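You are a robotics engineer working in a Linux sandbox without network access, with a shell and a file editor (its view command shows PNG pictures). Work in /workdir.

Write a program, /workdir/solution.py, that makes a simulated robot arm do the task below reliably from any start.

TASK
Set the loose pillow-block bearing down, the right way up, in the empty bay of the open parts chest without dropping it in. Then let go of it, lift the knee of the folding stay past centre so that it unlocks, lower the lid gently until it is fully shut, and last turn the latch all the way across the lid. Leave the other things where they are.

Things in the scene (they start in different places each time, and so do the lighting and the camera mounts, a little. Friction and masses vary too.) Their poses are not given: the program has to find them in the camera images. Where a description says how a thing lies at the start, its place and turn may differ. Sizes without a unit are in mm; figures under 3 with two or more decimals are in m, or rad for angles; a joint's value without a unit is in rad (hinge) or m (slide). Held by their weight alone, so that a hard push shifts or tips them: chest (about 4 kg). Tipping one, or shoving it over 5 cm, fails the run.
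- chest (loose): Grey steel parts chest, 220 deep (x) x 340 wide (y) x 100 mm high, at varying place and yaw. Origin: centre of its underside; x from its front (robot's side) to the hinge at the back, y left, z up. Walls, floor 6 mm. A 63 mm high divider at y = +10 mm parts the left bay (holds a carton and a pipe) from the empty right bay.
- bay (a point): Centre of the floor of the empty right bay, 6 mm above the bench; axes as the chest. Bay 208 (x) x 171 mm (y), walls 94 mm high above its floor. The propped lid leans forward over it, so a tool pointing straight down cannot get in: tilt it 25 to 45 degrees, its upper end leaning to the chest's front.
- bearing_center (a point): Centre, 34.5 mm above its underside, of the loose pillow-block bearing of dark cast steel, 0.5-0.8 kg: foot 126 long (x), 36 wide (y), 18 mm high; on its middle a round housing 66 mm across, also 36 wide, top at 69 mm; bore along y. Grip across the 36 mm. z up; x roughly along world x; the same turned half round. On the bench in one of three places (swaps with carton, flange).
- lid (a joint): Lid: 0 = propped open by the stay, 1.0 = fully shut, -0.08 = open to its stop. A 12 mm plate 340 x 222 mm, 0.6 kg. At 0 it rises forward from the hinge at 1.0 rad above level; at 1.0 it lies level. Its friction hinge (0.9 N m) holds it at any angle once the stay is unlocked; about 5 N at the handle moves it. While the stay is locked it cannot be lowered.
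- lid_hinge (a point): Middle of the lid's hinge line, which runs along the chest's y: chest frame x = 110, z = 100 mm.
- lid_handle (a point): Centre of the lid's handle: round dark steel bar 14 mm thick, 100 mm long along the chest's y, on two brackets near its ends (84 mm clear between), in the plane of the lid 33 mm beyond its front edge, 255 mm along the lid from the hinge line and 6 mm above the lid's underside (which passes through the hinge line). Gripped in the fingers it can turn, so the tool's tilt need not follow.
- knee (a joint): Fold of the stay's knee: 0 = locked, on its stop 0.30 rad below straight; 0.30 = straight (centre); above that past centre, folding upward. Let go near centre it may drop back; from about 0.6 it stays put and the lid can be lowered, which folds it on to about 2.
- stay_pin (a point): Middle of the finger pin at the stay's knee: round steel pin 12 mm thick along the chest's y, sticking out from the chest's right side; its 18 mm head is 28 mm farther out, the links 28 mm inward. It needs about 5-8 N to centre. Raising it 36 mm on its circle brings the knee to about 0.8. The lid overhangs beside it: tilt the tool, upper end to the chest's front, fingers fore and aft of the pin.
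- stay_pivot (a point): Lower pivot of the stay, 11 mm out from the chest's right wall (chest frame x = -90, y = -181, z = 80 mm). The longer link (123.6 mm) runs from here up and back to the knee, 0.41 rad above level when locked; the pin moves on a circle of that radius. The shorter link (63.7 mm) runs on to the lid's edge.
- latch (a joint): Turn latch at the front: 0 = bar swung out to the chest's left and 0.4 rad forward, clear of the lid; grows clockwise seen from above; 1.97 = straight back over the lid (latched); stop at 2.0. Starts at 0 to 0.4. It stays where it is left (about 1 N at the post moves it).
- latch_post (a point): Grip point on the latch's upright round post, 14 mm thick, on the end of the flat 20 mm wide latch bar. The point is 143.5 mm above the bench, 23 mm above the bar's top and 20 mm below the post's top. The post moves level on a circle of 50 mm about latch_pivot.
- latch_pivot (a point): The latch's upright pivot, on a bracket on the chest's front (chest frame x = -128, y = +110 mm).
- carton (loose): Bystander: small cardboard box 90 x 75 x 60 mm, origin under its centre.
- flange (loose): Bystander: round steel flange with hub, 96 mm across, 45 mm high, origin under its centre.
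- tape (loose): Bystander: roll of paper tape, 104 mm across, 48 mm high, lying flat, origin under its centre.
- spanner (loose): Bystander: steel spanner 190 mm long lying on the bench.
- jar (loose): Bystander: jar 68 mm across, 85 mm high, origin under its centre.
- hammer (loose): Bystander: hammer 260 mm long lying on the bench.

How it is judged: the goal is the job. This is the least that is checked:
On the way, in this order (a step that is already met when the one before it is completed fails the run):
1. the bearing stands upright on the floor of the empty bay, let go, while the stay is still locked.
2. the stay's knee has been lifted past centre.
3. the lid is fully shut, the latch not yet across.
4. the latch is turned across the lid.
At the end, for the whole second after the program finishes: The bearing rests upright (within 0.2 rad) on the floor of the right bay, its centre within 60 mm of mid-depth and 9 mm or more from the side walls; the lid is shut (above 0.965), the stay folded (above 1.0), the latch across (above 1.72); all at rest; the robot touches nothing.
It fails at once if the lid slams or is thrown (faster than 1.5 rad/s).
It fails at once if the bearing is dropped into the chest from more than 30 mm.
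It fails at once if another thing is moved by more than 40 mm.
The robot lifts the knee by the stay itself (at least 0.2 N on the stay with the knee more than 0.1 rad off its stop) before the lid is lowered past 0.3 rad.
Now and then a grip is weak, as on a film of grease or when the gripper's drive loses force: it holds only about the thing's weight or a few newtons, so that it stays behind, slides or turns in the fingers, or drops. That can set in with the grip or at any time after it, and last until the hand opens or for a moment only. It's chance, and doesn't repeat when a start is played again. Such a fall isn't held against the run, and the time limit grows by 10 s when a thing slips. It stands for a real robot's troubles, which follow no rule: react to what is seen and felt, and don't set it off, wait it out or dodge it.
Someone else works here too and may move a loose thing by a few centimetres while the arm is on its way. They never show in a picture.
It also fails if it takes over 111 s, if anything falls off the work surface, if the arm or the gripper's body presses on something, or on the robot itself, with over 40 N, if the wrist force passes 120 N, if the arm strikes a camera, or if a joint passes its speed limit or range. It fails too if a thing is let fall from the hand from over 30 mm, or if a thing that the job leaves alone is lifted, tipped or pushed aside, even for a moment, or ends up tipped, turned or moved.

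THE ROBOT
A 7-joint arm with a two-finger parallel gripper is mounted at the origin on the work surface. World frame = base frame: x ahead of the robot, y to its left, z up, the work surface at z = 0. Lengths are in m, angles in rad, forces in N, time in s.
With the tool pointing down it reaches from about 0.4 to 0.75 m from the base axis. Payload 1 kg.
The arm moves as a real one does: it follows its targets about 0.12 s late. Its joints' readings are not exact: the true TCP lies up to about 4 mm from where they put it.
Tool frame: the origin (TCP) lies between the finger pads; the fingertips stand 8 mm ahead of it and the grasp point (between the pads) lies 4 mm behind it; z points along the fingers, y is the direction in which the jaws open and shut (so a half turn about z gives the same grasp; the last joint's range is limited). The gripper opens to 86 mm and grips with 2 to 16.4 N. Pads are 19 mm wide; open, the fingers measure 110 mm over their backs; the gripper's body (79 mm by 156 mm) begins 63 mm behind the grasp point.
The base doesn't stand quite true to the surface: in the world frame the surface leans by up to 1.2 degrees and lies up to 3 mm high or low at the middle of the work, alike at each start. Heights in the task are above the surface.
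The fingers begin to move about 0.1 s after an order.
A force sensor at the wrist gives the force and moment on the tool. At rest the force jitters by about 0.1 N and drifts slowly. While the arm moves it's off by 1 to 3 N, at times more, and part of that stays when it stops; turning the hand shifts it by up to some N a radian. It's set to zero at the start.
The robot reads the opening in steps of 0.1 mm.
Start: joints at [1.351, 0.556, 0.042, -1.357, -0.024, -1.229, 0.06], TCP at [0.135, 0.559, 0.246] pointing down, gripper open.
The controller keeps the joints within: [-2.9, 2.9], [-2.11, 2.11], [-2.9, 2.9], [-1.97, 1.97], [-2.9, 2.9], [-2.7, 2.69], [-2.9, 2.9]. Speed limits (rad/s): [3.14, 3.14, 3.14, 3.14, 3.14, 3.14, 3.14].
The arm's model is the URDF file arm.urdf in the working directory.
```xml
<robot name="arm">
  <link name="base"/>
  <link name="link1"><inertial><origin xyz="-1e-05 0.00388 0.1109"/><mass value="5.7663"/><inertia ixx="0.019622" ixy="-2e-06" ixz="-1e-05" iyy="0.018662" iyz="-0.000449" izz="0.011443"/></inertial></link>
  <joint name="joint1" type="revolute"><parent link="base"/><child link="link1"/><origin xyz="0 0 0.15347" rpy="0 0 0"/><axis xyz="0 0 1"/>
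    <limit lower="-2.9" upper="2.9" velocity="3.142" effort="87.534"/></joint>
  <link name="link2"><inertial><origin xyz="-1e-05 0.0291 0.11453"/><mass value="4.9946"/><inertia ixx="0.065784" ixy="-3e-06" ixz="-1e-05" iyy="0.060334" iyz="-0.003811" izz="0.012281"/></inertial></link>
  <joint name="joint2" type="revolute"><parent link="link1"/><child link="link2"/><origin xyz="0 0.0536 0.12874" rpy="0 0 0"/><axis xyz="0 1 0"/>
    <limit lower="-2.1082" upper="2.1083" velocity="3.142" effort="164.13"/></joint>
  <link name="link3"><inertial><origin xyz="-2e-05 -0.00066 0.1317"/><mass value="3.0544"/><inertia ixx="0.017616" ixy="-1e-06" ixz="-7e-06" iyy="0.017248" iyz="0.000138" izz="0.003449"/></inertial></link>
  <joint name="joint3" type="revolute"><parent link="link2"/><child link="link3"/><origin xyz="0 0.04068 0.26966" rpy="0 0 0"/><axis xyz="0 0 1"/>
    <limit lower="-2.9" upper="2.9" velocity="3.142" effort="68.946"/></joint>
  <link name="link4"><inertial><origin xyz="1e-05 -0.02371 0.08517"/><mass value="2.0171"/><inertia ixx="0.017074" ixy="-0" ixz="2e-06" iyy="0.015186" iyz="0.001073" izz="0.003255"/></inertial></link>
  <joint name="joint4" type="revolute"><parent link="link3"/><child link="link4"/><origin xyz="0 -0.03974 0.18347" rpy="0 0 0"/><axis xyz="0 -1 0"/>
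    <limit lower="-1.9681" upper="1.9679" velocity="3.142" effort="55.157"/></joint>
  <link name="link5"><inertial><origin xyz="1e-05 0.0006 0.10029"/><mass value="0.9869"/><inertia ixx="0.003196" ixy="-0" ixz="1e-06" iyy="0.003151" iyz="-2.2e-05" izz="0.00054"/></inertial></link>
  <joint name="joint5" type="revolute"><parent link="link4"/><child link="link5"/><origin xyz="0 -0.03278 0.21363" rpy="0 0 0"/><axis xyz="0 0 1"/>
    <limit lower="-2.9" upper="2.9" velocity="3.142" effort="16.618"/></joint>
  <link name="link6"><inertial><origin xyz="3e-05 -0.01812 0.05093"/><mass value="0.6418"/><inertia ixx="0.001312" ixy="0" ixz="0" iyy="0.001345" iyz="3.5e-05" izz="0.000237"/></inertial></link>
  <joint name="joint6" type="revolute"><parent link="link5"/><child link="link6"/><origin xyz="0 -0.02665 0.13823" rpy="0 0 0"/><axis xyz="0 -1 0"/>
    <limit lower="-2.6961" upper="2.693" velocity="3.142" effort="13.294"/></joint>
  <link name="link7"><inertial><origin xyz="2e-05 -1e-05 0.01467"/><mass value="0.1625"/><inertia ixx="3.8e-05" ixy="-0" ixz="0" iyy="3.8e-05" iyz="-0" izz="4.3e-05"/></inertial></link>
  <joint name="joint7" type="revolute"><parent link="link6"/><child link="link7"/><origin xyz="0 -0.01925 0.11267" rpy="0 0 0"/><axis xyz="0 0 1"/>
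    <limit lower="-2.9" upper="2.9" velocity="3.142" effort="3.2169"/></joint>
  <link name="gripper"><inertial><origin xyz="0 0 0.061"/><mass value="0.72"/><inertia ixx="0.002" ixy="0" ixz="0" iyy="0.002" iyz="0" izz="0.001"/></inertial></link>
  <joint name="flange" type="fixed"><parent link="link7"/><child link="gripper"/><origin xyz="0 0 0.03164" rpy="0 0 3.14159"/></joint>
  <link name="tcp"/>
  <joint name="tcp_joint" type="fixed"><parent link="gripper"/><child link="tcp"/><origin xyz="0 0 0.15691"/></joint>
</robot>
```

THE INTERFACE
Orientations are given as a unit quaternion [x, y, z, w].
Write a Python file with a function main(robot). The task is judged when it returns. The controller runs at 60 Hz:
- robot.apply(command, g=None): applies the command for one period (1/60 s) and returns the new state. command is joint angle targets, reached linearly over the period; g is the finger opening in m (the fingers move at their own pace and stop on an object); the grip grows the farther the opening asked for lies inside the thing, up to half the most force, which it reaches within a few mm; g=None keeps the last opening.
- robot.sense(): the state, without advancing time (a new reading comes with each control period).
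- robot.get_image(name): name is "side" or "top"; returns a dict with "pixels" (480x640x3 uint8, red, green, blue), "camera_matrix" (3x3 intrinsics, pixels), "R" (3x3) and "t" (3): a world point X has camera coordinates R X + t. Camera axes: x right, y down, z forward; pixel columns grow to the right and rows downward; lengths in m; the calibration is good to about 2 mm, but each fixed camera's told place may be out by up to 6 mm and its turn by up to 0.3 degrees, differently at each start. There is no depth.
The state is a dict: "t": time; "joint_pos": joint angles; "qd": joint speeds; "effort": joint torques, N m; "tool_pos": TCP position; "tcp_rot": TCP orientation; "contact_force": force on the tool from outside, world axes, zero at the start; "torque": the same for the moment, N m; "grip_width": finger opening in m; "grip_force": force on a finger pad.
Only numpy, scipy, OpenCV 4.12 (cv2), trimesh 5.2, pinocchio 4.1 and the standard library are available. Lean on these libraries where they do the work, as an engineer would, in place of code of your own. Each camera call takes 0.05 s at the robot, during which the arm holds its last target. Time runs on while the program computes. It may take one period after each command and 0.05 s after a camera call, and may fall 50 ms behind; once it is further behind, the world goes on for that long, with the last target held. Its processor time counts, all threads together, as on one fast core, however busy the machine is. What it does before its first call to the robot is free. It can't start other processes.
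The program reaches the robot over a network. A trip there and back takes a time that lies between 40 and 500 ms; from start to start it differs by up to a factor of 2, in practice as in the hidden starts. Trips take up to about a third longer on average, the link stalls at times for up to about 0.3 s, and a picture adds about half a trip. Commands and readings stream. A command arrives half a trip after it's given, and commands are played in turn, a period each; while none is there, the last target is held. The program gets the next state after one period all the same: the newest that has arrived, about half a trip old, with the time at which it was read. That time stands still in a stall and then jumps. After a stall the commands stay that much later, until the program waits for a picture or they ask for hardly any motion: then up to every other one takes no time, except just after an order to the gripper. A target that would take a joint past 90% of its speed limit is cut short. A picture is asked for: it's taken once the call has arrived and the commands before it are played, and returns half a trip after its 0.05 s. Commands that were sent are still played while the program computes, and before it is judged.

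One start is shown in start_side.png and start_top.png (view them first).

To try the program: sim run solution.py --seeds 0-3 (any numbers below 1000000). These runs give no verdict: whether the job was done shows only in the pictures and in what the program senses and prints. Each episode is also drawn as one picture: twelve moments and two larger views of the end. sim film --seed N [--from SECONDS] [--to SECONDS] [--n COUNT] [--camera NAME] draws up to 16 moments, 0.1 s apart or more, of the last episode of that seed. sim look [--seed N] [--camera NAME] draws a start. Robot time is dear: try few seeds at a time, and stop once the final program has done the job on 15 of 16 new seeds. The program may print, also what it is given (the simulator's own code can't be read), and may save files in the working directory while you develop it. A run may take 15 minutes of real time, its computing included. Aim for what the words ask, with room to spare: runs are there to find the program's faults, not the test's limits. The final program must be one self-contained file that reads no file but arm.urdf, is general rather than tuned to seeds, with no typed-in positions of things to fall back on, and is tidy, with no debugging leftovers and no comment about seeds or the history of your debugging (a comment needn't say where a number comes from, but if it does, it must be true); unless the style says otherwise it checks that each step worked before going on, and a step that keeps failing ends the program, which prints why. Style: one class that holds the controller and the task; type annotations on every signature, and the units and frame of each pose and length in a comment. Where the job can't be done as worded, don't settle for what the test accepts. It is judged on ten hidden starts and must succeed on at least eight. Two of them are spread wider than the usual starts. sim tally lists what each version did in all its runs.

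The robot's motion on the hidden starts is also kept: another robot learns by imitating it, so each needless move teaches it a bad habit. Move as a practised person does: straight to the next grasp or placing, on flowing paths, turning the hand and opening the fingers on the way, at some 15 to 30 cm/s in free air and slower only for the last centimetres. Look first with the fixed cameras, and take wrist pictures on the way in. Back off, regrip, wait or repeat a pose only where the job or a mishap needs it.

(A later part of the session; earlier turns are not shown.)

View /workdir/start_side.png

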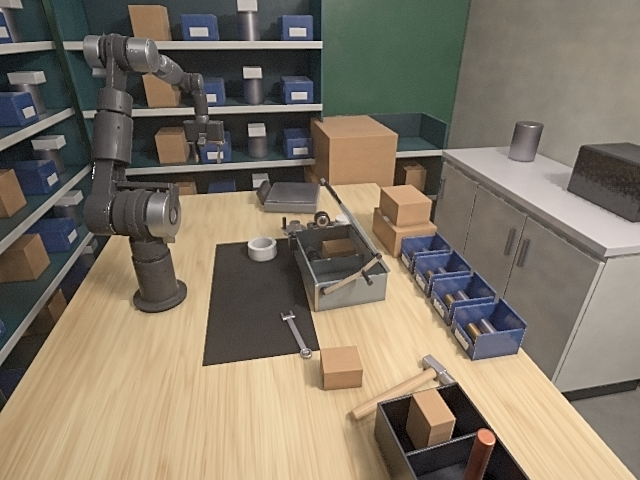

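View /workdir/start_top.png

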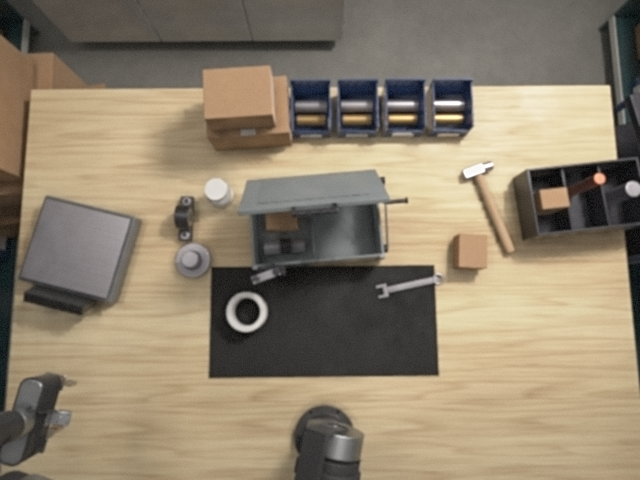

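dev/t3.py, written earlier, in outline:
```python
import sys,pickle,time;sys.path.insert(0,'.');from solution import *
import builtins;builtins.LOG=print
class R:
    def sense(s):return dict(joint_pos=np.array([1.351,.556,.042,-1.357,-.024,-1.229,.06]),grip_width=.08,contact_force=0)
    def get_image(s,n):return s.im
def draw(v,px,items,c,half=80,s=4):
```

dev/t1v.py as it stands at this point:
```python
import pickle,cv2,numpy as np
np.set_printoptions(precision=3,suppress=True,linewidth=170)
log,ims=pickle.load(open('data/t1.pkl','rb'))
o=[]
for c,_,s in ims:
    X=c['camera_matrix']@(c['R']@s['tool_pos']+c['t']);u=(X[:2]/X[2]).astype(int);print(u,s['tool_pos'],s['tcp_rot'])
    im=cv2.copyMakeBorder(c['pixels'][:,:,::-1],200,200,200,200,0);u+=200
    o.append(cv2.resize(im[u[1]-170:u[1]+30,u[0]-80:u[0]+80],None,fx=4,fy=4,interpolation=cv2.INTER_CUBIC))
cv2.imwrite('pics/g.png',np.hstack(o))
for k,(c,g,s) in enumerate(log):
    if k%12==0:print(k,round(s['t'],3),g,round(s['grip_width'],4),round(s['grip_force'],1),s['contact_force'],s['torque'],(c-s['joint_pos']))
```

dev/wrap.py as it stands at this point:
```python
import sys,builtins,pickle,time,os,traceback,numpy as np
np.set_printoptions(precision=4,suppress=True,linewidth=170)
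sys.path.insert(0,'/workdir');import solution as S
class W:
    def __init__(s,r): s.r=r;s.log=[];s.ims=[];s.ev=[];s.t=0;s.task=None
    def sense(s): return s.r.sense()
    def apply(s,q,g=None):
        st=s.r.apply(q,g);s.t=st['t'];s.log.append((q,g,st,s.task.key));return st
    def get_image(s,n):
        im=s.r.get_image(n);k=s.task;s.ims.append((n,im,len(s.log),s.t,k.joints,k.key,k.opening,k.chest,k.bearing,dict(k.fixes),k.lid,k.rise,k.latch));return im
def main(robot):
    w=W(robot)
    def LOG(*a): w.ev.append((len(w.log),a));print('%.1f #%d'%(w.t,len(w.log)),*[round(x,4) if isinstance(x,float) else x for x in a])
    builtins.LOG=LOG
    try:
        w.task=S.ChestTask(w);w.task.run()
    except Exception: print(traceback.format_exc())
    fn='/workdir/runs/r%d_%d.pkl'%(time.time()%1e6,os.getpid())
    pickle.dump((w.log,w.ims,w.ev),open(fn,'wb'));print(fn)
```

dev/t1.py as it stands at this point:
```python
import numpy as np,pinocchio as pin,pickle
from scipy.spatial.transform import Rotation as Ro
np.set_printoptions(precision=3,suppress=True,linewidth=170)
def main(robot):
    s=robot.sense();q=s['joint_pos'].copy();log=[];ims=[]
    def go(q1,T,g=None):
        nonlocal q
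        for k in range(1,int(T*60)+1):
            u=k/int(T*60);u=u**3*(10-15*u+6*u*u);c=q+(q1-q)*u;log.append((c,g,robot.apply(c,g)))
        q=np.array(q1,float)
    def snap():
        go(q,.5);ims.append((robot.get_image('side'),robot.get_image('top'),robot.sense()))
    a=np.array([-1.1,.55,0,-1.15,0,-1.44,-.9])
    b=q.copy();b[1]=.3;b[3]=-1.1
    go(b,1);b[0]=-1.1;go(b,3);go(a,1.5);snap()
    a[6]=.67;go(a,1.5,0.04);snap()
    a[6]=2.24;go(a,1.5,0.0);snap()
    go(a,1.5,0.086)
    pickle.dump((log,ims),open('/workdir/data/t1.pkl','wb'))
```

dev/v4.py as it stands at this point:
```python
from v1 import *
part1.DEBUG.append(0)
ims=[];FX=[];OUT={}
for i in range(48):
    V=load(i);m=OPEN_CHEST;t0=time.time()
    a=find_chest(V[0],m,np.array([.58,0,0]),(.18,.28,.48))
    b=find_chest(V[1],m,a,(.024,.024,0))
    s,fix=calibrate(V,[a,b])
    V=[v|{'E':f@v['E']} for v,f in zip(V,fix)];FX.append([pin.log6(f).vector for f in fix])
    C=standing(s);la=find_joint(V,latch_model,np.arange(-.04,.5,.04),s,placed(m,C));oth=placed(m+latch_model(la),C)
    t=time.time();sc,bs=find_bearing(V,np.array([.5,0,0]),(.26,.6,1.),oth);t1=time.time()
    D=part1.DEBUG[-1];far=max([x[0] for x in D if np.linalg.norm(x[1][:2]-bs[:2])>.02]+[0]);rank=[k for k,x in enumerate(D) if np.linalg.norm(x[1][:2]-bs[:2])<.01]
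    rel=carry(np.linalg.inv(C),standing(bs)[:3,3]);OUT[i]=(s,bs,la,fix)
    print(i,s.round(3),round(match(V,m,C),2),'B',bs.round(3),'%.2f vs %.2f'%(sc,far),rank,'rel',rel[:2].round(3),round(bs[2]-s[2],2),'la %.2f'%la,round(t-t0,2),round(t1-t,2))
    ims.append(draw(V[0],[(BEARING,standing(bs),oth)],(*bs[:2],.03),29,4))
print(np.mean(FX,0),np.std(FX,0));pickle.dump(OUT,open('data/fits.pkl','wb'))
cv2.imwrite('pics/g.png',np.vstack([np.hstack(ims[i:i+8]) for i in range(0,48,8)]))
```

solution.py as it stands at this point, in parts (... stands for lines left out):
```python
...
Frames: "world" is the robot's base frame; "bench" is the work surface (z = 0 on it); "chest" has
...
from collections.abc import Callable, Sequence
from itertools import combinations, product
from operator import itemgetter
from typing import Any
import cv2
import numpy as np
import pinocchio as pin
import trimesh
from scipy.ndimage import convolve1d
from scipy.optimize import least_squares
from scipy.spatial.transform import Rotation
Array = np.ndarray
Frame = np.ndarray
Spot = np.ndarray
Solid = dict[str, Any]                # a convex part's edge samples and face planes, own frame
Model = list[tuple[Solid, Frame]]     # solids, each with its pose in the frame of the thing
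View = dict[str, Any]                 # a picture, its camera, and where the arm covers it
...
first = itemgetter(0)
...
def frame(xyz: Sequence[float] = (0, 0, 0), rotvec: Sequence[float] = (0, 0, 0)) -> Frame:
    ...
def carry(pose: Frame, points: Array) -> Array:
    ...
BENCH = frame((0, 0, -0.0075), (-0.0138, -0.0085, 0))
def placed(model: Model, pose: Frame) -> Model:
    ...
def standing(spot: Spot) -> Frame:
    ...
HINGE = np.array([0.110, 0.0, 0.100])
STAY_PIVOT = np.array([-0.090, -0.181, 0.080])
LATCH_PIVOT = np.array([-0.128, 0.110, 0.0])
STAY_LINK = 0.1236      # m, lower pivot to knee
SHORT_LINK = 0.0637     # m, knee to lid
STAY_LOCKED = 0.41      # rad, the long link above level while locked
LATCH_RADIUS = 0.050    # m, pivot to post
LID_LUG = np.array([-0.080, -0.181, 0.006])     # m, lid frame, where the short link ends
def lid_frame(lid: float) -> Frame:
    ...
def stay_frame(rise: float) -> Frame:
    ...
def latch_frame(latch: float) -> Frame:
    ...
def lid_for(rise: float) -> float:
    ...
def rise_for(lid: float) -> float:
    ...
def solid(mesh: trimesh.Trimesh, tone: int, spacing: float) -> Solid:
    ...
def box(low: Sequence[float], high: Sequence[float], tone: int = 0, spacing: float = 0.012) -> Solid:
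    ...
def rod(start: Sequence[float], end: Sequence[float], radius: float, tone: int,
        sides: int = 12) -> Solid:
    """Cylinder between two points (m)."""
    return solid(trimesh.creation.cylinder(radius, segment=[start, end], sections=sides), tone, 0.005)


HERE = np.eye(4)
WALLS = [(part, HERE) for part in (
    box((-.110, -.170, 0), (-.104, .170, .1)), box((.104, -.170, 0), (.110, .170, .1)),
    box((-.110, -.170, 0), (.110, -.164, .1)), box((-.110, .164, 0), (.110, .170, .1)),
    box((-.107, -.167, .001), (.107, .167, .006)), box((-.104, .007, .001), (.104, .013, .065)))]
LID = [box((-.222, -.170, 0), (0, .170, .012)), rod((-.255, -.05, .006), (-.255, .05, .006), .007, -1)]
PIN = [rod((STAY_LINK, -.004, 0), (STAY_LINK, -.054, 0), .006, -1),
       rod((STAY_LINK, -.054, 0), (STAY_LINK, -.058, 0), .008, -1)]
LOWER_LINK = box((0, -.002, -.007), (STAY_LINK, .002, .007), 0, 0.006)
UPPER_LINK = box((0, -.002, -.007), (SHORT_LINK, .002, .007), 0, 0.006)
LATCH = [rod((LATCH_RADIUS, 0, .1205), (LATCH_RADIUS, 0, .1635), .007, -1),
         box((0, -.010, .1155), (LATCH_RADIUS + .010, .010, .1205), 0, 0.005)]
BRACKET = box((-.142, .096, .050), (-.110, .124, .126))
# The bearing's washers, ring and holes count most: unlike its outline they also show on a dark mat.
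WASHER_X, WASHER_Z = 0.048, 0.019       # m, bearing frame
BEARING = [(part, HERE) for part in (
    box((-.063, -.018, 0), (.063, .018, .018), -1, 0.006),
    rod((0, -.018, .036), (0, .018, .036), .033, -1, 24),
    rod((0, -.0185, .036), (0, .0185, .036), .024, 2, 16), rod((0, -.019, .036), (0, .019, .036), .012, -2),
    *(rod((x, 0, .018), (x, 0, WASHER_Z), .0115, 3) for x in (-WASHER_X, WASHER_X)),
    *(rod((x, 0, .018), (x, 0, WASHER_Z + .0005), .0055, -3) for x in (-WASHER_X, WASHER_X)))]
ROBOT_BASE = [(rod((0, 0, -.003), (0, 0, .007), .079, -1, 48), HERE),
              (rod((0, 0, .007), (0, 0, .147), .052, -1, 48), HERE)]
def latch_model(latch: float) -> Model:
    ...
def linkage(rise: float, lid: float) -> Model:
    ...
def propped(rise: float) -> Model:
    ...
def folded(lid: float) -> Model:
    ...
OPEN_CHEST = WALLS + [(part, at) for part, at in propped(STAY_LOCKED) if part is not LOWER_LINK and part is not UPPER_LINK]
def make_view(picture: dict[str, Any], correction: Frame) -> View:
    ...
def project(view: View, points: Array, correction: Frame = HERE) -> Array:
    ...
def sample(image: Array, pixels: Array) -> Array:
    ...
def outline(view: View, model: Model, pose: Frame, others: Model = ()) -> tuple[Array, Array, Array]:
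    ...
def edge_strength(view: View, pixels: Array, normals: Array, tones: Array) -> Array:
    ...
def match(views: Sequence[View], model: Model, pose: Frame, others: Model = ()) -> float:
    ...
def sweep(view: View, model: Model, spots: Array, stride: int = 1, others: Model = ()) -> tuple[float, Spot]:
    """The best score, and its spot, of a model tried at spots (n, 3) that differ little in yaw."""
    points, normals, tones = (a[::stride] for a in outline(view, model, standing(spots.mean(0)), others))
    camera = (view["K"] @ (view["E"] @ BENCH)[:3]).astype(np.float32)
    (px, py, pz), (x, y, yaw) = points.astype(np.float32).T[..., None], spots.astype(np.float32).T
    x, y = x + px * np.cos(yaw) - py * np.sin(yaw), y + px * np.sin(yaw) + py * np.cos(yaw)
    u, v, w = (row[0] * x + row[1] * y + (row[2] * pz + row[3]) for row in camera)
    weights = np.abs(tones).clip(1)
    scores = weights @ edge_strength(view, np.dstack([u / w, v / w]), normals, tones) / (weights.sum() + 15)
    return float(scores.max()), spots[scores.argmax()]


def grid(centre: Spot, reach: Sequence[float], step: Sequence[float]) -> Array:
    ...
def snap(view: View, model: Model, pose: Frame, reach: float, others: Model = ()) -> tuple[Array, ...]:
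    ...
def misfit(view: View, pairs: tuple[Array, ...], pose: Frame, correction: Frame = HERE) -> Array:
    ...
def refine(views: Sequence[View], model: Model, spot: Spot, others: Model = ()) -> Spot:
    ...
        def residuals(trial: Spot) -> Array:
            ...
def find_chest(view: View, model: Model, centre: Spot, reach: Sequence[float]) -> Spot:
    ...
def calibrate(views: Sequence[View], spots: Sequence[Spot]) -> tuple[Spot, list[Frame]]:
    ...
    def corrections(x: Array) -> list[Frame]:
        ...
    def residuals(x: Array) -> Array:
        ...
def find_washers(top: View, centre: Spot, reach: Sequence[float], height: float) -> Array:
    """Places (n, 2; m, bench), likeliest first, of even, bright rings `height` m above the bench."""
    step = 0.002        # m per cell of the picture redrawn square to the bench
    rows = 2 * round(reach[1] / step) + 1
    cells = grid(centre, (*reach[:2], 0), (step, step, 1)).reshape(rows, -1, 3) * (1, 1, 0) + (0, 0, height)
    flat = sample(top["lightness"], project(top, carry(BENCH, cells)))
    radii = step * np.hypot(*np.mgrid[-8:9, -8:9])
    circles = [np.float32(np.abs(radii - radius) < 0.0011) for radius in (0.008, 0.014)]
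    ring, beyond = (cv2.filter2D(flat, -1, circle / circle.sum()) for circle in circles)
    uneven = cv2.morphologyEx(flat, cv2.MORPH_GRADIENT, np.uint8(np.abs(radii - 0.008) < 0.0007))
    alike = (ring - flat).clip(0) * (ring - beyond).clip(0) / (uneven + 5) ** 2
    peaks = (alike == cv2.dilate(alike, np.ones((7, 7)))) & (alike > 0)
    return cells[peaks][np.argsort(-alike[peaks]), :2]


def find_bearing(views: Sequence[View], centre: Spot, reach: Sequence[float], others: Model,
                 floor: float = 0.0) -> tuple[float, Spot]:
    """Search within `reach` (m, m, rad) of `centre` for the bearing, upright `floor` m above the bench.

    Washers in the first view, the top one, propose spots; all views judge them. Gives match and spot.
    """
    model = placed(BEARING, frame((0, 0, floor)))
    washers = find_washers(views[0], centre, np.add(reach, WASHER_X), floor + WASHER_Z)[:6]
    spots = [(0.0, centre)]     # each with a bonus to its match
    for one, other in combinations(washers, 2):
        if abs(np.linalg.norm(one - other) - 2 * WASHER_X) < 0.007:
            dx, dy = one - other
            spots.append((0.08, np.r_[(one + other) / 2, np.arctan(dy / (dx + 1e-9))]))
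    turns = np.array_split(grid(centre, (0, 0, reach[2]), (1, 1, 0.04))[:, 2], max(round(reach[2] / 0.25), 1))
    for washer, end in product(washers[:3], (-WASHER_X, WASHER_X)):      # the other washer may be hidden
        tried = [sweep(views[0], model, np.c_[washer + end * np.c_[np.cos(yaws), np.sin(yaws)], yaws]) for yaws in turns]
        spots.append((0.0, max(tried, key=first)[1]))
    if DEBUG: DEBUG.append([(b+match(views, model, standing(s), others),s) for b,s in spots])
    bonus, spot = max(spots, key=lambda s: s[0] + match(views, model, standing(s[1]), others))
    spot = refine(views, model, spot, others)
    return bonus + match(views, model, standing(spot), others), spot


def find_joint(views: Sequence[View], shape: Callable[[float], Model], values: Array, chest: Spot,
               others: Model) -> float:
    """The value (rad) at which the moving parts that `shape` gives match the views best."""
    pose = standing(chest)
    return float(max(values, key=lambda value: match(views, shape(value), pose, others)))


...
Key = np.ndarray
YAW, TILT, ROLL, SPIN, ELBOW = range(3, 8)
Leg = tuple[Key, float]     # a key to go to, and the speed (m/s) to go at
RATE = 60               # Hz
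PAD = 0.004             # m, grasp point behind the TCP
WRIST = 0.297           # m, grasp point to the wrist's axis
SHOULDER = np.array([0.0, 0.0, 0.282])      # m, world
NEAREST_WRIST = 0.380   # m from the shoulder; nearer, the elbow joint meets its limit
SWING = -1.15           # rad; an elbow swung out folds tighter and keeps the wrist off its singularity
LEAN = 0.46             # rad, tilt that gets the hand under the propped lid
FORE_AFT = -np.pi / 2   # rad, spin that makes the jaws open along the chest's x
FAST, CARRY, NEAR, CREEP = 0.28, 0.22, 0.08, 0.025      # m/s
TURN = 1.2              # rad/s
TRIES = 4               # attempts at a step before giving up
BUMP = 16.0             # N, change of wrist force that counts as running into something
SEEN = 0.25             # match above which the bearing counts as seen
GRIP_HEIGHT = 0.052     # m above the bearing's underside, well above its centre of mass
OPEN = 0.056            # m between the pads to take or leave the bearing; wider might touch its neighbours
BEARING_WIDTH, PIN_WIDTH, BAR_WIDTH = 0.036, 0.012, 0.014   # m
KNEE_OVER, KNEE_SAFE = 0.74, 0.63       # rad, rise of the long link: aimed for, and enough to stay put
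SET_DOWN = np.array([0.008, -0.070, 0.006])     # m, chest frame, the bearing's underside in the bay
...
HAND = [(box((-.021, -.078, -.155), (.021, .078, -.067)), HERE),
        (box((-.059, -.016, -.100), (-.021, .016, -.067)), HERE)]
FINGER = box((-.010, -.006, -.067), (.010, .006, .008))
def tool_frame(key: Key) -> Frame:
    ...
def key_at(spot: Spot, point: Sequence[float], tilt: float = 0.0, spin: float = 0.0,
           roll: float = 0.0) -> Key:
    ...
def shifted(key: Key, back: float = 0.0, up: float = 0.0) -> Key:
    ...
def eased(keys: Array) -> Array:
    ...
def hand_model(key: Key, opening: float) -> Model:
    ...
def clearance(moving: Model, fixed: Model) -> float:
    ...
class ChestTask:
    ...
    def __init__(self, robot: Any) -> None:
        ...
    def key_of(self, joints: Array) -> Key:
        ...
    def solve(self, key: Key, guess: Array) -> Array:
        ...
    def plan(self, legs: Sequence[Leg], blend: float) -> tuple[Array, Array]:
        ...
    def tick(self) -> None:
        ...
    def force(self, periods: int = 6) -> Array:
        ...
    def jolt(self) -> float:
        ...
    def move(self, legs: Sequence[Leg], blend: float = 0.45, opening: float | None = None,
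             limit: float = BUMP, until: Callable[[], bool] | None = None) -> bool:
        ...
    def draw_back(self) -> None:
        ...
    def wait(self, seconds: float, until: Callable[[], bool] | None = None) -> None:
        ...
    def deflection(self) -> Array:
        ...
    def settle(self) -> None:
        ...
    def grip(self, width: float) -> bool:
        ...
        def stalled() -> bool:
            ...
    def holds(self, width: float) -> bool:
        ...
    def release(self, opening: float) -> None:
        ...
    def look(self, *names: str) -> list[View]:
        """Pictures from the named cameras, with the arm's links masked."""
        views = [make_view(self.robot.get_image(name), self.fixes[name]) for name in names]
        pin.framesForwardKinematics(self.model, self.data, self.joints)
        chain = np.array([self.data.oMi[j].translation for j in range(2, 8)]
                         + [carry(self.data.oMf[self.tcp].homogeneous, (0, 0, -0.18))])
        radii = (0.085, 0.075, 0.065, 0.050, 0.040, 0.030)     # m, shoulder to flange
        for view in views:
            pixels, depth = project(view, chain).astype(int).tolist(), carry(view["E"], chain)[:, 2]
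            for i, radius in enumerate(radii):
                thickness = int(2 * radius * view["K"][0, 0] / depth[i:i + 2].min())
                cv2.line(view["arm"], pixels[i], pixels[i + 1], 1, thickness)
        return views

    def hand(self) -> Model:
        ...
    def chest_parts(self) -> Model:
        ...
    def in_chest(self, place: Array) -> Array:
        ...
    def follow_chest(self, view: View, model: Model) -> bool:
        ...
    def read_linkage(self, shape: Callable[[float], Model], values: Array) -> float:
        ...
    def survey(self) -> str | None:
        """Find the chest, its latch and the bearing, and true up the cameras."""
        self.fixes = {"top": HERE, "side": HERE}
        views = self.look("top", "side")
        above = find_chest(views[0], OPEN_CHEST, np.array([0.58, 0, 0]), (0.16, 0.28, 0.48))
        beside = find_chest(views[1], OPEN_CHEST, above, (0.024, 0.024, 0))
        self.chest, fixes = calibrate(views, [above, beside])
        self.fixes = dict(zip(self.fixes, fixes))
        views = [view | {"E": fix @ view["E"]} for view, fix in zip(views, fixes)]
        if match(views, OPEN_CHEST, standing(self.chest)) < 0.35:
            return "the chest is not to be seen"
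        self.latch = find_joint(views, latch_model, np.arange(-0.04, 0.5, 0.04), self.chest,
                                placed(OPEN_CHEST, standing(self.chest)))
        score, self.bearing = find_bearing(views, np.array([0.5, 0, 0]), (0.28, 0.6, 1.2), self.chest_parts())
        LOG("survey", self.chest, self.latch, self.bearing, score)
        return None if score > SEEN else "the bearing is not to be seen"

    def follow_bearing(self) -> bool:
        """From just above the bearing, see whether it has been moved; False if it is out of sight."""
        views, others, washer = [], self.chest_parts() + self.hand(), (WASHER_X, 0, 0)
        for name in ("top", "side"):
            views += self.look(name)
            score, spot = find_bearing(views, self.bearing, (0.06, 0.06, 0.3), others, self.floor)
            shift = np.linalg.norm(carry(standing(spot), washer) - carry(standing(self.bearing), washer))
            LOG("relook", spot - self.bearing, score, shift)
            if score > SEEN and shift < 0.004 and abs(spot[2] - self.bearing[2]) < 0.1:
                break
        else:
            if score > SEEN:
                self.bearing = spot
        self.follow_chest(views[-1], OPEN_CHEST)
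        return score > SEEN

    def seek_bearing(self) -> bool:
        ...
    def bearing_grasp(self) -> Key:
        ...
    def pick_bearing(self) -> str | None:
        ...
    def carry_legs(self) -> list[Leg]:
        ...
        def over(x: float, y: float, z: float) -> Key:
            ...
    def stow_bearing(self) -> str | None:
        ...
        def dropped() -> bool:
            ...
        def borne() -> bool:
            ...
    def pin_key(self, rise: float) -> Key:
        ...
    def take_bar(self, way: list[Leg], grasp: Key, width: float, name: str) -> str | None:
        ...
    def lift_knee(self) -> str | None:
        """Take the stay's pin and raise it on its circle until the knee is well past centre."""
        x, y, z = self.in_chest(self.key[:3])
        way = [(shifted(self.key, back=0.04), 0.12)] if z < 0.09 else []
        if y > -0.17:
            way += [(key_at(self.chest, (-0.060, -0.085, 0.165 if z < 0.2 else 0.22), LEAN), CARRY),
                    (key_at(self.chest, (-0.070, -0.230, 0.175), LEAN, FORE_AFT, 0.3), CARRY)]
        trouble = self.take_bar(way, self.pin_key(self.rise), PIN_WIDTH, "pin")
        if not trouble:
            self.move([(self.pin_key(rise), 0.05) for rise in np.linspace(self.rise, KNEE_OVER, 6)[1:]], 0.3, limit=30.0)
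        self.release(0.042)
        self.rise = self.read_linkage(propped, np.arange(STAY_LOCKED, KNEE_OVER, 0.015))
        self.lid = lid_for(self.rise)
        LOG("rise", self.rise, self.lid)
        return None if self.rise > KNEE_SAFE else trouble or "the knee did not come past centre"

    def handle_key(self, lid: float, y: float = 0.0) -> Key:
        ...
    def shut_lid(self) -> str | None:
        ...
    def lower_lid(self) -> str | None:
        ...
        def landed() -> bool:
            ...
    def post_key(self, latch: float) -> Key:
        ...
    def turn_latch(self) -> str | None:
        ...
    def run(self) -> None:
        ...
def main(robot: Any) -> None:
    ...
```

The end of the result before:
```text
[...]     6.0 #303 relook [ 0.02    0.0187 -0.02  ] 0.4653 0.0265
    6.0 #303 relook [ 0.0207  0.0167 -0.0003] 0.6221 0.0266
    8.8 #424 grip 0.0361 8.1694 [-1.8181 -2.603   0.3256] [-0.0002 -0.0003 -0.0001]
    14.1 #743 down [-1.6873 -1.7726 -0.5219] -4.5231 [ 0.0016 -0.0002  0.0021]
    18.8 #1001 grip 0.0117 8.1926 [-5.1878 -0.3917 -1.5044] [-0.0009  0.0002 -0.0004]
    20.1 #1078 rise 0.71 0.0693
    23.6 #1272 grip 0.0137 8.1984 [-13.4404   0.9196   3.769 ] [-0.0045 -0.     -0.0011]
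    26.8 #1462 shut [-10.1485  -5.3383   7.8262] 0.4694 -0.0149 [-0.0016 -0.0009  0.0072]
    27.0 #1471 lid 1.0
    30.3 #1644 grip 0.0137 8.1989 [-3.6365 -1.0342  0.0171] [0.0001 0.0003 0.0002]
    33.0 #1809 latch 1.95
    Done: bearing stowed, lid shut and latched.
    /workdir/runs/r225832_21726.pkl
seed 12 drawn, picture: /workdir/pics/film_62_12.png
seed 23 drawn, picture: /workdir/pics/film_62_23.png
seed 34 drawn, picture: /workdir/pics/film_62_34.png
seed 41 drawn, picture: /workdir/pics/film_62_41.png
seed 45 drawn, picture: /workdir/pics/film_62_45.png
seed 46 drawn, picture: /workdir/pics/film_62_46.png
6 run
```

```bash
cd /workdir; cat > dev/t4.py <<'E'
from t3 import *
o=[]
for fn,idx,b in (('runs/r225771_20462.pkl',0,(.4624,.311,-.0556)),('runs/r225776_20464.pkl',0,(.4131,.4408,.81)),('runs/r225776_20464.pkl',2,(.4131,.4408,.81)),('runs/r225842_21680.pkl',2,(.3852,-.2982,.335)),('runs/r225842_21680.pkl',8,(.3852,-.2982,.335)),('runs/r225770_20458.pkl',2,(.394,.2387,-.12))):
    log,ims,ev=pickle.load(open(fn,'rb'));n,r.im,i,t,k.joints,k.key,k.opening,k.chest,_,_,*_=ims[idx];k.fixes=ims[-1][9];v=k.look(n)[0];b=np.array(b)
    W=find_washers(v,np.array([.5,0,0]),(.33,.65),.019);tr=[carry(frame((*b[:2],0),(0,0,b[2])),(x,0,0))[:2] for x in(.048,-.048)]
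    print(n,[np.flatnonzero(np.linalg.norm(W-w,axis=1)<.007) for w in tr],W[:6].tolist())
    o.append(draw(v,r.im['pixels'],[(BEARING,standing(b),k.hand())],(*b[:2],.03),50,6))
cv2.imwrite('pics/g.png',np.vstack([np.hstack(o[:3]),np.hstack(o[3:])]))
E
python dev/t4.py | sed -E 's/(\.[0-9]{3})[0-9]+/\1/g'
```

View /workdir/pics/g.png

```text
top [array([0]), array([9])] [[0.51, 0.308], [0.830, -0.384], [0.830, -0.346], [0.830, -0.252], [0.830, -0.366], [0.467, -0.138]]
top [array([4]), array([1])] [[0.830, 0.012], [0.38, 0.406], [0.830, 0.048], [0.262, -0.32], [0.446, 0.476], [0.654, -0.358]]
top [array([4]), array([0])] [[0.378, 0.408], [0.830, 0.048], [0.830, 0.012], [0.830, 0.026], [0.446, 0.476], [0.654, -0.358]]
top [array([0]), array([], dtype=int64)] [[0.43, -0.284], [0.830, -0.12], [0.830, -0.084], [0.830, -0.386], [0.830, -0.252], [0.830, -0.214]]
top [array([0]), array([], dtype=int64)] [[0.43, -0.284], [0.830, -0.12], [0.229, 0.028], [0.830, -0.384], [0.830, -0.252], [0.830, -0.082]]
top [array([0]), array([66])] [[0.442, 0.234], [0.382, -0.272], [0.830, 0.01], [0.830, -0.12], [0.830, -0.254], [0.830, -0.214]]
```

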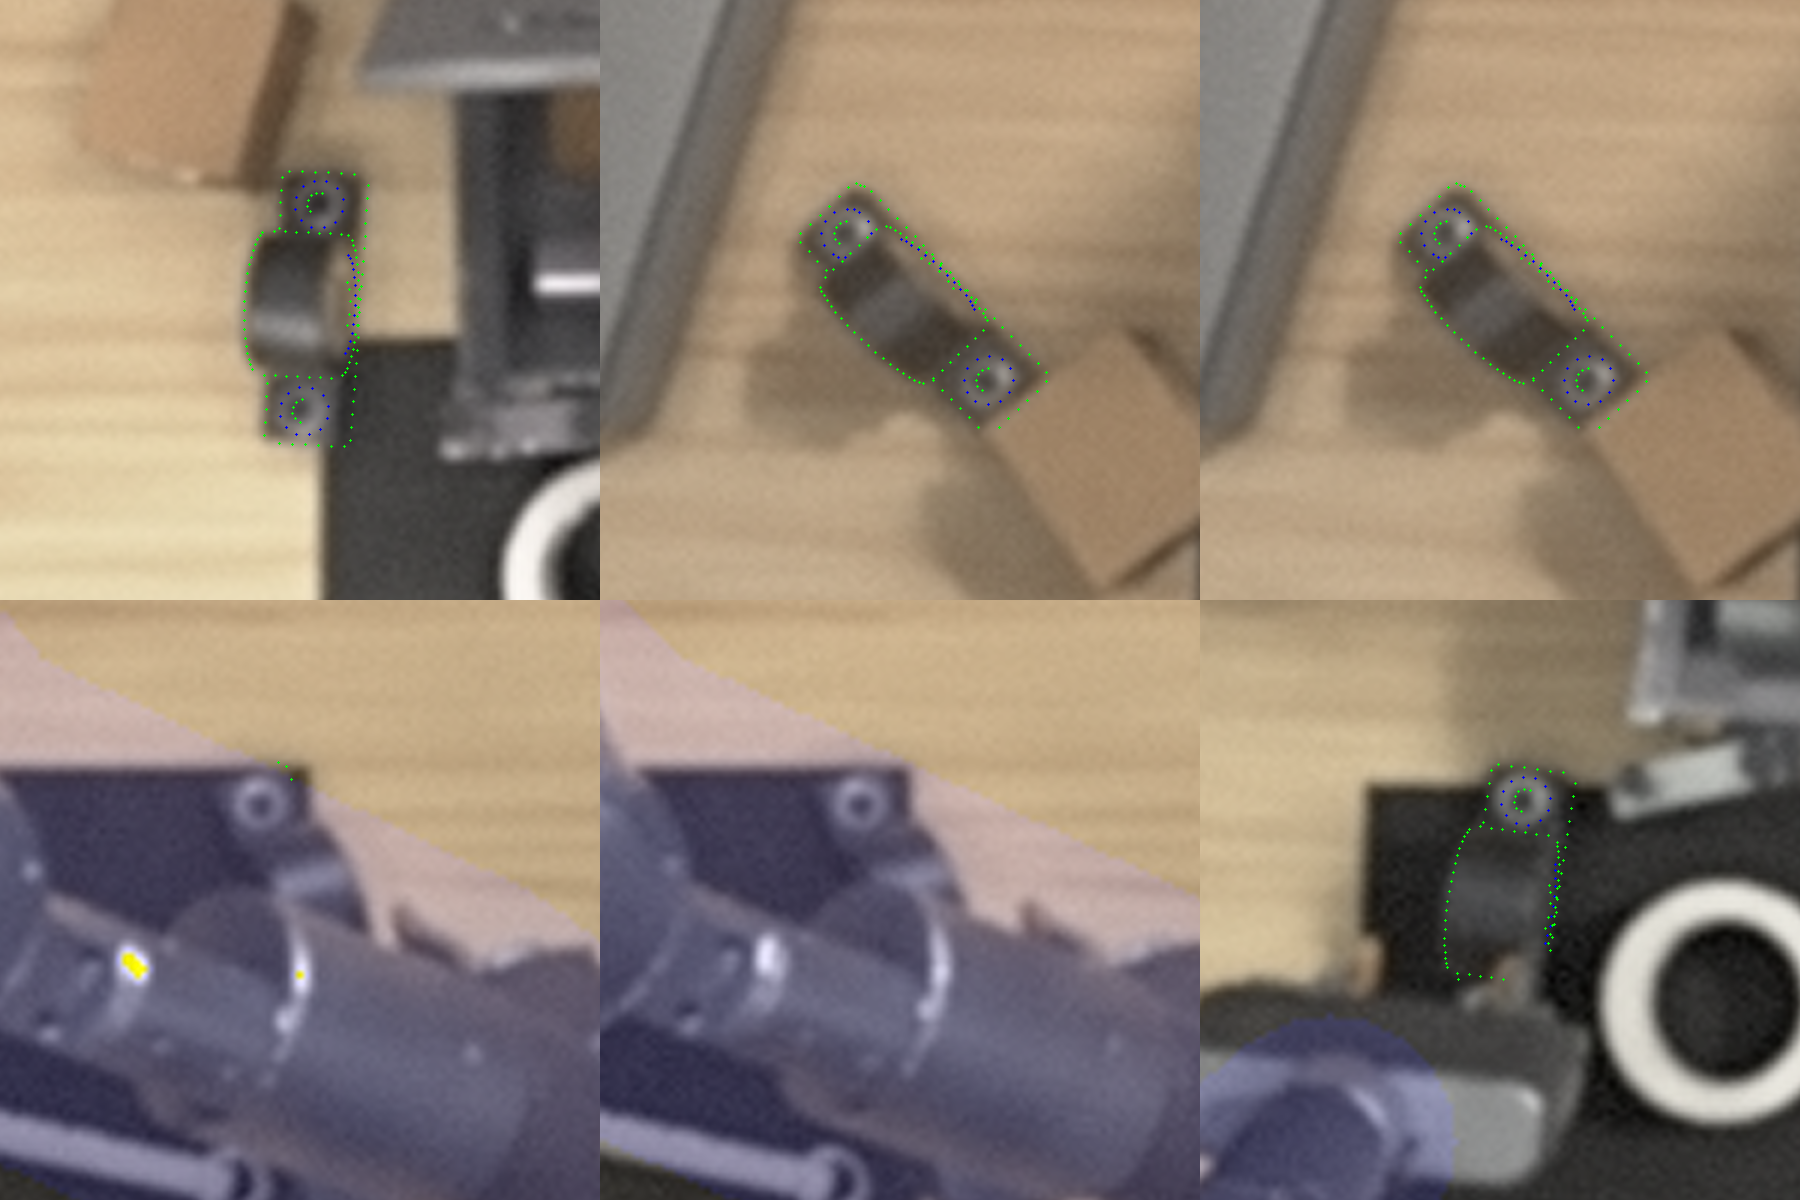

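```bash
cd /workdir; python - <<'E'
p=open('dev/part1.py').read()
p=p.replace("*(rod((x, 0, .018), (x, 0, WASHER_Z + .0005), .0055, -3)","*(rod((x, 0, WASHER_Z), (x, 0, WASHER_Z + .0005), .0055, -3)")
p=p.replace("    return cells[peaks][np.argsort(-alike[peaks]), :2]","    peaks[:8] = peaks[-8:] = peaks[:, :8] = peaks[:, -8:] = False\n    return cells[peaks][np.argsort(-alike[peaks]), :2]")
p=p.replace("np.add(reach, WASHER_X), floor + WASHER_Z)[:6]","np.add(reach, WASHER_X), floor + WASHER_Z)[:12]")
p=p.replace("    spots = [(0.0, centre)]     # each","    spots = [(0.0, centre)]     # each")
p=p.replace("    if DEBUG: DEBUG.append([(b+match(views, model, standing(s), others),s) for b,s in spots])\n","    if DEBUG: DEBUG.append([(b+match(views, model, standing(s), others),s) for b,s in spots])\n")
p=p.replace("def find_joint(",'''def refind_bearing(views: Sequence[View], was: Spot, others: Model, floor: float) -> tuple[float, Spot]:
    """Search the few centimetres round where the bearing was, partly hidden as it may be."""
    model, spots = placed(BEARING, frame((0, 0, floor))), [was]
    for view, turn in product(views, (0.0, -0.15, 0.15)):
        spots.append(sweep(view, model, grid(was + (0, 0, turn), (0.051, 0.051, 0), (0.003, 0.003, 1)), 1, others)[1])
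    spot = max(spots, key=lambda s: match(views, model, standing(s), others) - 0.1 * abs(s[2] - was[2]))
    spot = refine(views, model, spot, others)
    return match(views, model, standing(spot), others), spot


def find_joint(''')
p=p.replace("    camera = (view[\"K\"] @ (view[\"E\"] @ BENCH)","    camera = (view[\"K\"] @ (view[\"E\"] @ BENCH)")
open('dev/part1.py','w').write(p)
s=open('dev/part2.py').read()
s=s.replace('''        for name in ("top", "side"):
            views += self.look(name)
            score, spot = find_bearing(views, self.bearing, (0.06, 0.06, 0.3), others, self.floor)''','''        right = self.in_chest(np.r_[self.bearing[:2], 0])[1] < -0.17      # the forearm hides it from above
        for name in ("side", "top") if right else ("top", "side"):
            views += self.look(name)
            score, spot = refind_bearing(views, self.bearing, others, self.floor)''')
s=s.replace("(0.085, 0.075, 0.065, 0.050, 0.040, 0.030)","(0.075, 0.065, 0.050, 0.040, 0.036, 0.028)")
s=s.replace("np.arange(STAY_LOCKED, KNEE_OVER, 0.015)","np.arange(STAY_LOCKED, KNEE_OVER + 0.02, 0.015)")
s=s.replace("(0.28, 0.6, 1.2), self.chest_parts()","(0.25, 0.6, 1.2), self.chest_parts()")
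open('dev/part2.py','w').write(s)
E
cat dev/part1.py dev/part2.py > solution.py
python dev/v4.py > /tmp/v4; grep -o "0.[0-9]* vs 0.[0-9]*" /tmp/v4 | sort | head -4; grep -o "vs 0.[0-9]*" /tmp/v4| sort | tail -2
cat > dev/t5.py <<'E'
from t3 import *
import glob
rng=np.random.default_rng(0);np.set_printoptions(precision=4)
for fn in sorted(glob.glob('runs/*.pkl')):
    log,ims,ev=pickle.load(open(fn,'rb'));i0=[e[0] for e in ev if e[1][0]=='relook'][0];V=[]
    for im in ims:
        if im[2]==i0:
            n,r.im,i,t,k.joints,k.key,k.opening,k.chest,k.bearing,k.fixes,_,_,k.latch=im;V+=k.look(n);V[-1]['n']=n
    oth=k.chest_parts()+k.hand();t=time.time();s1,b1=refind_bearing(V[:1],k.bearing,oth,0);t=time.time()-t;sc,b=refind_bearing(V,k.bearing,oth,0);E=[]
    for a in range(8):
        s2,b2=refind_bearing(V,b+np.r_[.035*np.cos(a*.785),.035*np.sin(a*.785),rng.normal()*.05],oth,0);E.append(np.linalg.norm(b2[:2]-b[:2])*1e3)
    print(fn[5:],[v['n'] for v in V],k.bearing.round(2),'%.2f %.2f'%(s1,sc),b1-k.bearing,b-k.bearing,np.round(E).astype(int),round(t,2))
E
python dev/t5.py
```

```text
0.41 vs 0.27
0.43 vs 0.26
0.43 vs 0.30
0.44 vs 0.20
vs 0.38
vs 0.39
r224594_5422.pkl ['top', 'side'] [ 0.53 -0.32  0.04] 0.38 0.57 [-0.0125  0.0221 -0.0475] [-0.0127  0.0215 -0.0153] [0 0 0 0 0 0 0 0] 0.11
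r224605_5423.pkl ['top'] [ 0.54  0.46 -0.04] 0.45 0.45 [-0.0011 -0.0001  0.0104] [-0.0011 -0.0001  0.0104] [0 0 0 0 0 0 0 0] 0.14
r224832_7186.pkl ['top'] [ 0.49  0.47 -0.2 ] 0.46 0.46 [-0.0012 -0.0016  0.0382] [-0.0012 -0.0016  0.0382] [0 0 1 1 0 1 0 0] 0.11
r224834_7187.pkl ['side'] [ 0.44 -0.28  0.46] 0.54 0.54 [0.0001 0.0006 0.0112] [0.0001 0.0006 0.0112] [0 0 0 0 0 0 0 0] 0.13
r224835_7189.pkl ['side', 'top'] [ 0.53 -0.32  0.04] 0.66 0.58 [-0.0128  0.0208 -0.008 ] [-0.0128  0.0209 -0.0101] [0 0 0 0 0 0 0 0] 0.19
r224836_7191.pkl ['top', 'side'] [ 0.51  0.3  -0.35] 0.45 0.46 [0.009  0.0131 0.013 ] [0.009  0.0126 0.0223] [0 0 0 0 0 0 0 0] 0.09
r224952_11153.pkl ['top'] [ 0.48  0.29 -0.13] 0.47 0.47 [-0.0004 -0.0002  0.0055] [-0.0004 -0.0002  0.0055] [0 0 0 0 0 0 0 0] 0.09
r224953_11151.pkl ['top', 'side'] [ 0.41  0.41 -0.29] 0.54 0.51 [-0.0178 -0.0263  0.0057] [-0.0174 -0.0268  0.0092] [0 0 0 0 0 0 0 0] 0.16
r224954_11154.pkl ['top'] [ 0.51  0.33 -0.16] 0.44 0.44 [ 0.0005 -0.0005  0.0193] [ 0.0005 -0.0005  0.0193] [0 0 0 0 0 0 0 0] 0.11
r224979_12365.pkl ['top', 'side'] [ 0.46  0.3  -0.15] 0.43 0.47 [-0.0118  0.0165 -0.002 ] [-0.0108  0.0163  0.0014] [0 0 0 0 0 0 0 0] 0.1
r225005_13287.pkl ['side'] [ 0.34 -0.35  0.28] 0.62 0.62 [ 0.      0.0008 -0.0087] [ 0.      0.0008 -0.0087] [0 0 0 0 0 0 0 0] 0.14
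r225770_20458.pkl ['top'] [ 0.39  0.24 -0.12] 0.31 0.31 [ 0.     -0.0001  0.0308] [ 0.     -0.0001  0.0308] [14  0  1  0  0  0  0  0] 0.1
r225771_20462.pkl ['top'] [ 0.46  0.31 -0.06] 0.39 0.39 [-0.0003  0.0002  0.0081] [-0.0003  0.0002  0.0081] [0 0 0 0 0 0 0 0] 0.1
r225773_20460.pkl ['top'] [0.39 0.24 0.4 ] 0.30 0.30 [0.0006 0.0005 0.027 ] [0.0006 0.0005 0.027 ] [0 0 1 0 9 1 0 0] 0.09
r225776_20464.pkl ['top'] [0.41 0.44 0.81] 0.38 0.38 [-0.0005 -0.0002  0.0077] [-0.0005 -0.0002  0.0077] [0 0 0 0 0 0 0 0] 0.08
r225832_21726.pkl ['top', 'side'] [ 0.37 -0.44 -0.48] 0.46 0.62 [ 0.0202  0.0184 -0.0202] [ 0.021   0.0167 -0.0023] [0 0 0 0 0 0 0 0] 0.1
r225842_21680.pkl ['top', 'side'] [ 0.38 -0.28  0.33] 0.48 0.52 [ 0.0003 -0.0137 -0.0567] [ 0.0009 -0.0153  0.0001] [0 0 0 0 0 0 0 0] 0.07
```

```bash
cd /workdir; sed -i 's/floor + WASHER_Z)\[:12\]/floor + WASHER_Z)[:8]/' dev/part1.py; cat dev/part1.py dev/part2.py > solution.py; sed -i 's/V=load(i);m=OPEN/V=load(i,int(os.environ.get("K",0)) if i<12 else 0);m=OPEN/' dev/v4.py; for K in 1 0; do K=$K python dev/v4.py > /tmp/v4; grep -oE "^[0-9]+ |0.[0-9]* vs 0.[0-9]*" /tmp/v4 | paste - - | awk '{print $2-$4,$0}' | sort -n | head -4; done
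python - <<'E'
s=open('dev/wrap.py').read()
s=s.replace("        st=s.r.apply(q,g);","""        k=s.task;f=s.fault
        if f and s.left is None and g==0 and s.st['grip_force']>5 and f[0](k.in_chest(k.key[:3]),s.st['grip_width']): s.left=f[2];s.w=s.st['grip_width'];print('%.1f FAULT'%s.t)
        if s.left and g==0: s.left-=1;g=s.w+f[1]
        s.st=st=s.r.apply(q,g);""").replace("s.task=None\n","s.task=None;s.fault=None;s.left=None\n").replace("def main(robot):\n    w=W(robot)","""FAULTS=dict(behind=(lambda p,w:w>.03 and p[2]>.053,.003,30),bench=(lambda p,w:w>.03 and p[2]>.15,.004,20),bay=(lambda p,w:w>.03 and abs(p[1]+.07)<.01 and p[2]<.12,.004,20),
  pin=(lambda p,w:w<.013 and p[2]>.134,.002,40),handle=(lambda p,w:.013<w<.02 and p[2]<.2 and abs(p[1])<.02,.002,200),latch=(lambda p,w:.013<w<.02 and p[1]>.1 and p[0]>-.12,.03,200),slide=(lambda p,w:w>.03 and p[2]>.17,.0008,4))
def main(robot,fault=None):
    w=W(robot);w.fault=FAULTS.get(fault)""")
open('dev/wrap.py','w').write(s)
for f in 'behind bench bay pin handle latch slide'.split():
    open(f'dev/f_{f}.py','w').write(f"import sys;sys.path.insert(0,'/workdir/dev');import wrap\ndef main(robot): wrap.main(robot,'{f}')\n")
E
i=0; for a in behind:19 bench:20 pin:21 handle:22; do sim run dev/f_${a%:*}.py --seeds ${a#*:} | grep -v "follow 0.[56]"; done
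```

```text
0.13 46 	0.43 vs 0.30
0.14 12 	0.41 vs 0.27
0.17 10 	0.43 vs 0.26
0.18 7 	0.56 vs 0.38
0.13 46 	0.43 vs 0.30
0.14 12 	0.41 vs 0.27
0.17 10 	0.43 vs 0.26
0.18 7 	0.56 vs 0.38
seed 19: ran (43.02 s, 0.92 s of it while the program computed)
  peaks (forces smoothed over 0.04 s; joint_speed as a share of its limit): {'wrist_N': 15.2, 'joint_speed': 0.6}
  printed:
    0.0 #0 survey [ 0.6066  0.0459 -0.1308] 0.32 [0.3442 0.4183 0.2452] 0.5066
    3.1 #114 relook [ 0.     -0.0009  0.0393] 0.4291 0.001
    5.3 #216 grip 0.0359 8.1836 [ 0.3673 -1.5409 -0.2008] [ 0.0004 -0.0004 -0.    ]
    5.5 FAULT
    6.4 #284 down [-0.6422 -1.1086  0.2876] 0.0 [-0.0672  0.027  -0.0231]
    stow_bearing: the bearing slipped out of the fingers.
    7.3 #336 seek [(0.25425826927958417, array([0.3055, 0.4587, 1.4232]), 0.0)]
    9.9 #454 relook [-0.0114  0.0346 -0.0982] 0.1418 0.0343
    9.9 #454 relook [ 0.0329 -0.0001 -0.1863] 0.1541 0.0416
    stow_bearing: the bearing is no longer where it was.
    11.7 #514 seek [(0.42235351477821287, array([0.3432, 0.4226, 0.2524]), 0.0)]
    14.5 #631 relook [ 0.0003 -0.0011  0.0355] 0.4286 0.0006
    16.9 #744 grip 0.0359 8.1973 [-0.7829 -1.4081  0.0414] [ 0.0006 -0.0006  0.0001]
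    22.4 #1070 down [-0.6107  0.4124 -1.6617] -6.1641 [0.0028 0.0004 0.0035]
    26.9 #1324 grip 0.0117 8.1915 [-1.1942 -0.1634 -0.8221] [-0.0006 -0.0002  0.    ]
    28.2 #1401 rise 0.755 0.1191
    31.8 #1590 grip 0.0137 8.1982 [ 2.9781 -1.3865 -3.0769] [ 0.0016 -0.0002  0.0002]
    34.6 #1757 shut [ 1.1461 -3.0963  8.1052] 0.9124 -0.0097 [-0.0003 -0.0003  0.0074]
    34.7 #1766 lid 1.0
    38.0 #1940 grip 0.0137 8.1988 [-0.0944 -0.6029 -0.2951] [0.0004 0.0001 0.0002]
    40.7 #2105 latch 1.85
    Done: bearing stowed, lid shut and latched.
    /workdir/runs/r226148_26357.pkl
seed 19 drawn, picture: /workdir/pics/film_63_19.png
1 run
seed 20: ran (15.44 s, 1.07 s of it while the program computed)
  peaks (forces smoothed over 0.04 s; joint_speed as a share of its limit): {'wrist_N': 8.65, 'joint_speed': 0.48}; upsets: ['bearing was moved 26 mm at 3.1 s']
  printed:
    0.0 #0 survey [ 0.5762 -0.087   0.0105] 0.24 [0.5655 0.3122 0.4989] 0.5322
    3.8 #156 relook [-0.0213  0.0137  0.0437] 0.3903 0.0272
    3.8 #156 relook [-0.021   0.0149  0.0229] 0.4532 0.0268
    6.6 #272 grip 0.0363 8.0804 [ 0.8488 -1.2995  0.6547] [ 0.0005 -0.0011  0.0003]
    7.6 FAULT
    8.4 #380 down [0.4941 0.4319 1.7673] 1.7278 [-0.0112  0.0784 -0.0048]
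    stow_bearing: the bearing slipped out of the fingers.
    9.8 #467 seek [(0.13975421812223968, array([0.4802, 0.0337, 1.0906]), 0.0), (0.09556264157674596, array([ 0.4932, -0.2483, -0.6843]), np.float64(0.006))]
    stow_bearing: no upright bearing is to be seen.
    11.6 #517 seek [(0.17320399614512055, array([ 0.4131,  0.4661, -0.8825]), 0.0)]
    stow_bearing: no upright bearing is to be seen.
    13.3 #567 seek [(0.10694938483035688, array([ 0.3819,  0.4963, -0.4772]), 0.0)]
    stow_bearing: no upright bearing is to be seen.
    Stopped: stow_bearing failed 4 times.
    /workdir/runs/r226175_28026.pkl
seed 20 drawn, picture: /workdir/pics/film_64_20.png
1 run
seed 21: ran (39.43 s, 0.68 s of it while the program computed)
  peaks (forces smoothed over 0.04 s; joint_speed as a share of its limit): {'wrist_N': 14.36, 'joint_speed': 0.45}
  printed:
    0.0 #0 survey [ 0.5685  0.1067 -0.1218] 0.24 [ 0.5204 -0.3581 -0.2779] 0.6812
    5.7 #285 relook [-0.0002 -0.0004  0.0042] 0.7182 0.0003
    7.6 #381 grip 0.0359 8.1743 [ 0.543  -1.3274 -0.1396] [-0.0003 -0.0003  0.0001]
    12.6 #682 down [ 0.4322 -0.1264 -2.7169] -6.7375 [0.0021 0.0004 0.0019]
    17.0 #931 grip 0.0117 8.1898 [-1.4615 -0.4311 -0.713 ] [-0.0006 -0.0002 -0.    ]
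    17.3 FAULT
    18.3 #1008 rise 0.41 -0.0004
    lift_knee: the knee did not come past centre.
    20.1 #1102 grip 0.0117 8.1915 [-0.909  -0.2232 -0.504 ] [-0.0004  0.0002 -0.0003]
    21.4 #1179 rise 0.74 0.101
    24.7 #1367 grip 0.0137 8.1911 [ 4.4406 -0.4765 -2.5984] [0.0022 0.0002 0.0005]
    27.4 #1524 shut [ 1.3012 -2.0794 10.1996] 1.544 -0.0056 [ 0.0002 -0.0002  0.0065]
    27.5 #1533 lid 1.0
    30.6 #1701 grip 0.0137 8.1989 [-1.3404 -0.5542  0.3735] [-0.0002  0.0002  0.0003]
    33.5 #1876 latch 1.8
    turn_latch: the latch is not right across.
    35.6 #1976 grip 0.0137 8.2056 [ 5.1117 -1.239  -2.3744] [ 0.0042 -0.0011  0.0003]
    37.5 #2087 latch 1.95
    Done: bearing stowed, lid shut and latched.
    /workdir/runs/r226229_29027.pkl
seed 21 drawn, picture: /workdir/pics/film_65_21.png
1 run
seed 22: ran (39.02 s, 0.59 s of it while the program computed)
  peaks (forces smoothed over 0.04 s; joint_speed as a share of its limit): {'wrist_N': 16.99, 'joint_speed': 0.47}
  printed:
    0.0 #0 survey [0.5672 0.0578 0.0453] 0.04 [ 0.5381 -0.2514  0.2366] 0.6368
    5.5 #261 relook [0.0001 0.0003 0.0049] 0.6091 0.0006
    7.9 #368 grip 0.0361 8.1693 [ 0.3035  0.4685 -0.2041] [ 0.0002 -0.0006  0.0003]
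    12.1 #618 down [-0.6788  1.0191 -3.4309] -7.696 [0.0024 0.0008 0.0024]
    16.8 #879 grip 0.0117 8.1925 [-1.363   1.3266  0.4947] [-0.001   0.     -0.0005]
    18.1 #956 rise 0.755 0.1191
    21.8 #1155 grip 0.0137 8.1924 [ 6.6867  0.4025 -2.635 ] [ 0.0022 -0.0004  0.0009]
    22.8 FAULT
    26.0 #1405 shut [0.7432 0.9125 0.8516] 0.7439 -0.02 [0.0002 0.0001 0.0001]
    26.1 #1414 lid 0.86
    shut_lid: the handle slipped in the fingers.
    28.9 #1552 grip 0.0137 8.1885 [-1.9065  0.2066  0.5756] [-0.0019 -0.0005 -0.0002]
    30.2 #1637 shut [-5.5377  0.3807  8.7665] 0.9121 -0.0105 [-0.0019 -0.0005  0.0088]
    30.4 #1646 lid 1.0
    33.8 #1820 grip 0.0137 8.1997 [0.3153 0.8532 0.3045] [-0.0001  0.0004 -0.    ]
    36.7 #1994 latch 2.0
    Done: bearing stowed, lid shut and latched.
    /workdir/runs/r226289_30028.pkl
seed 22 drawn, picture: /workdir/pics/film_66_22.png
1 run
```

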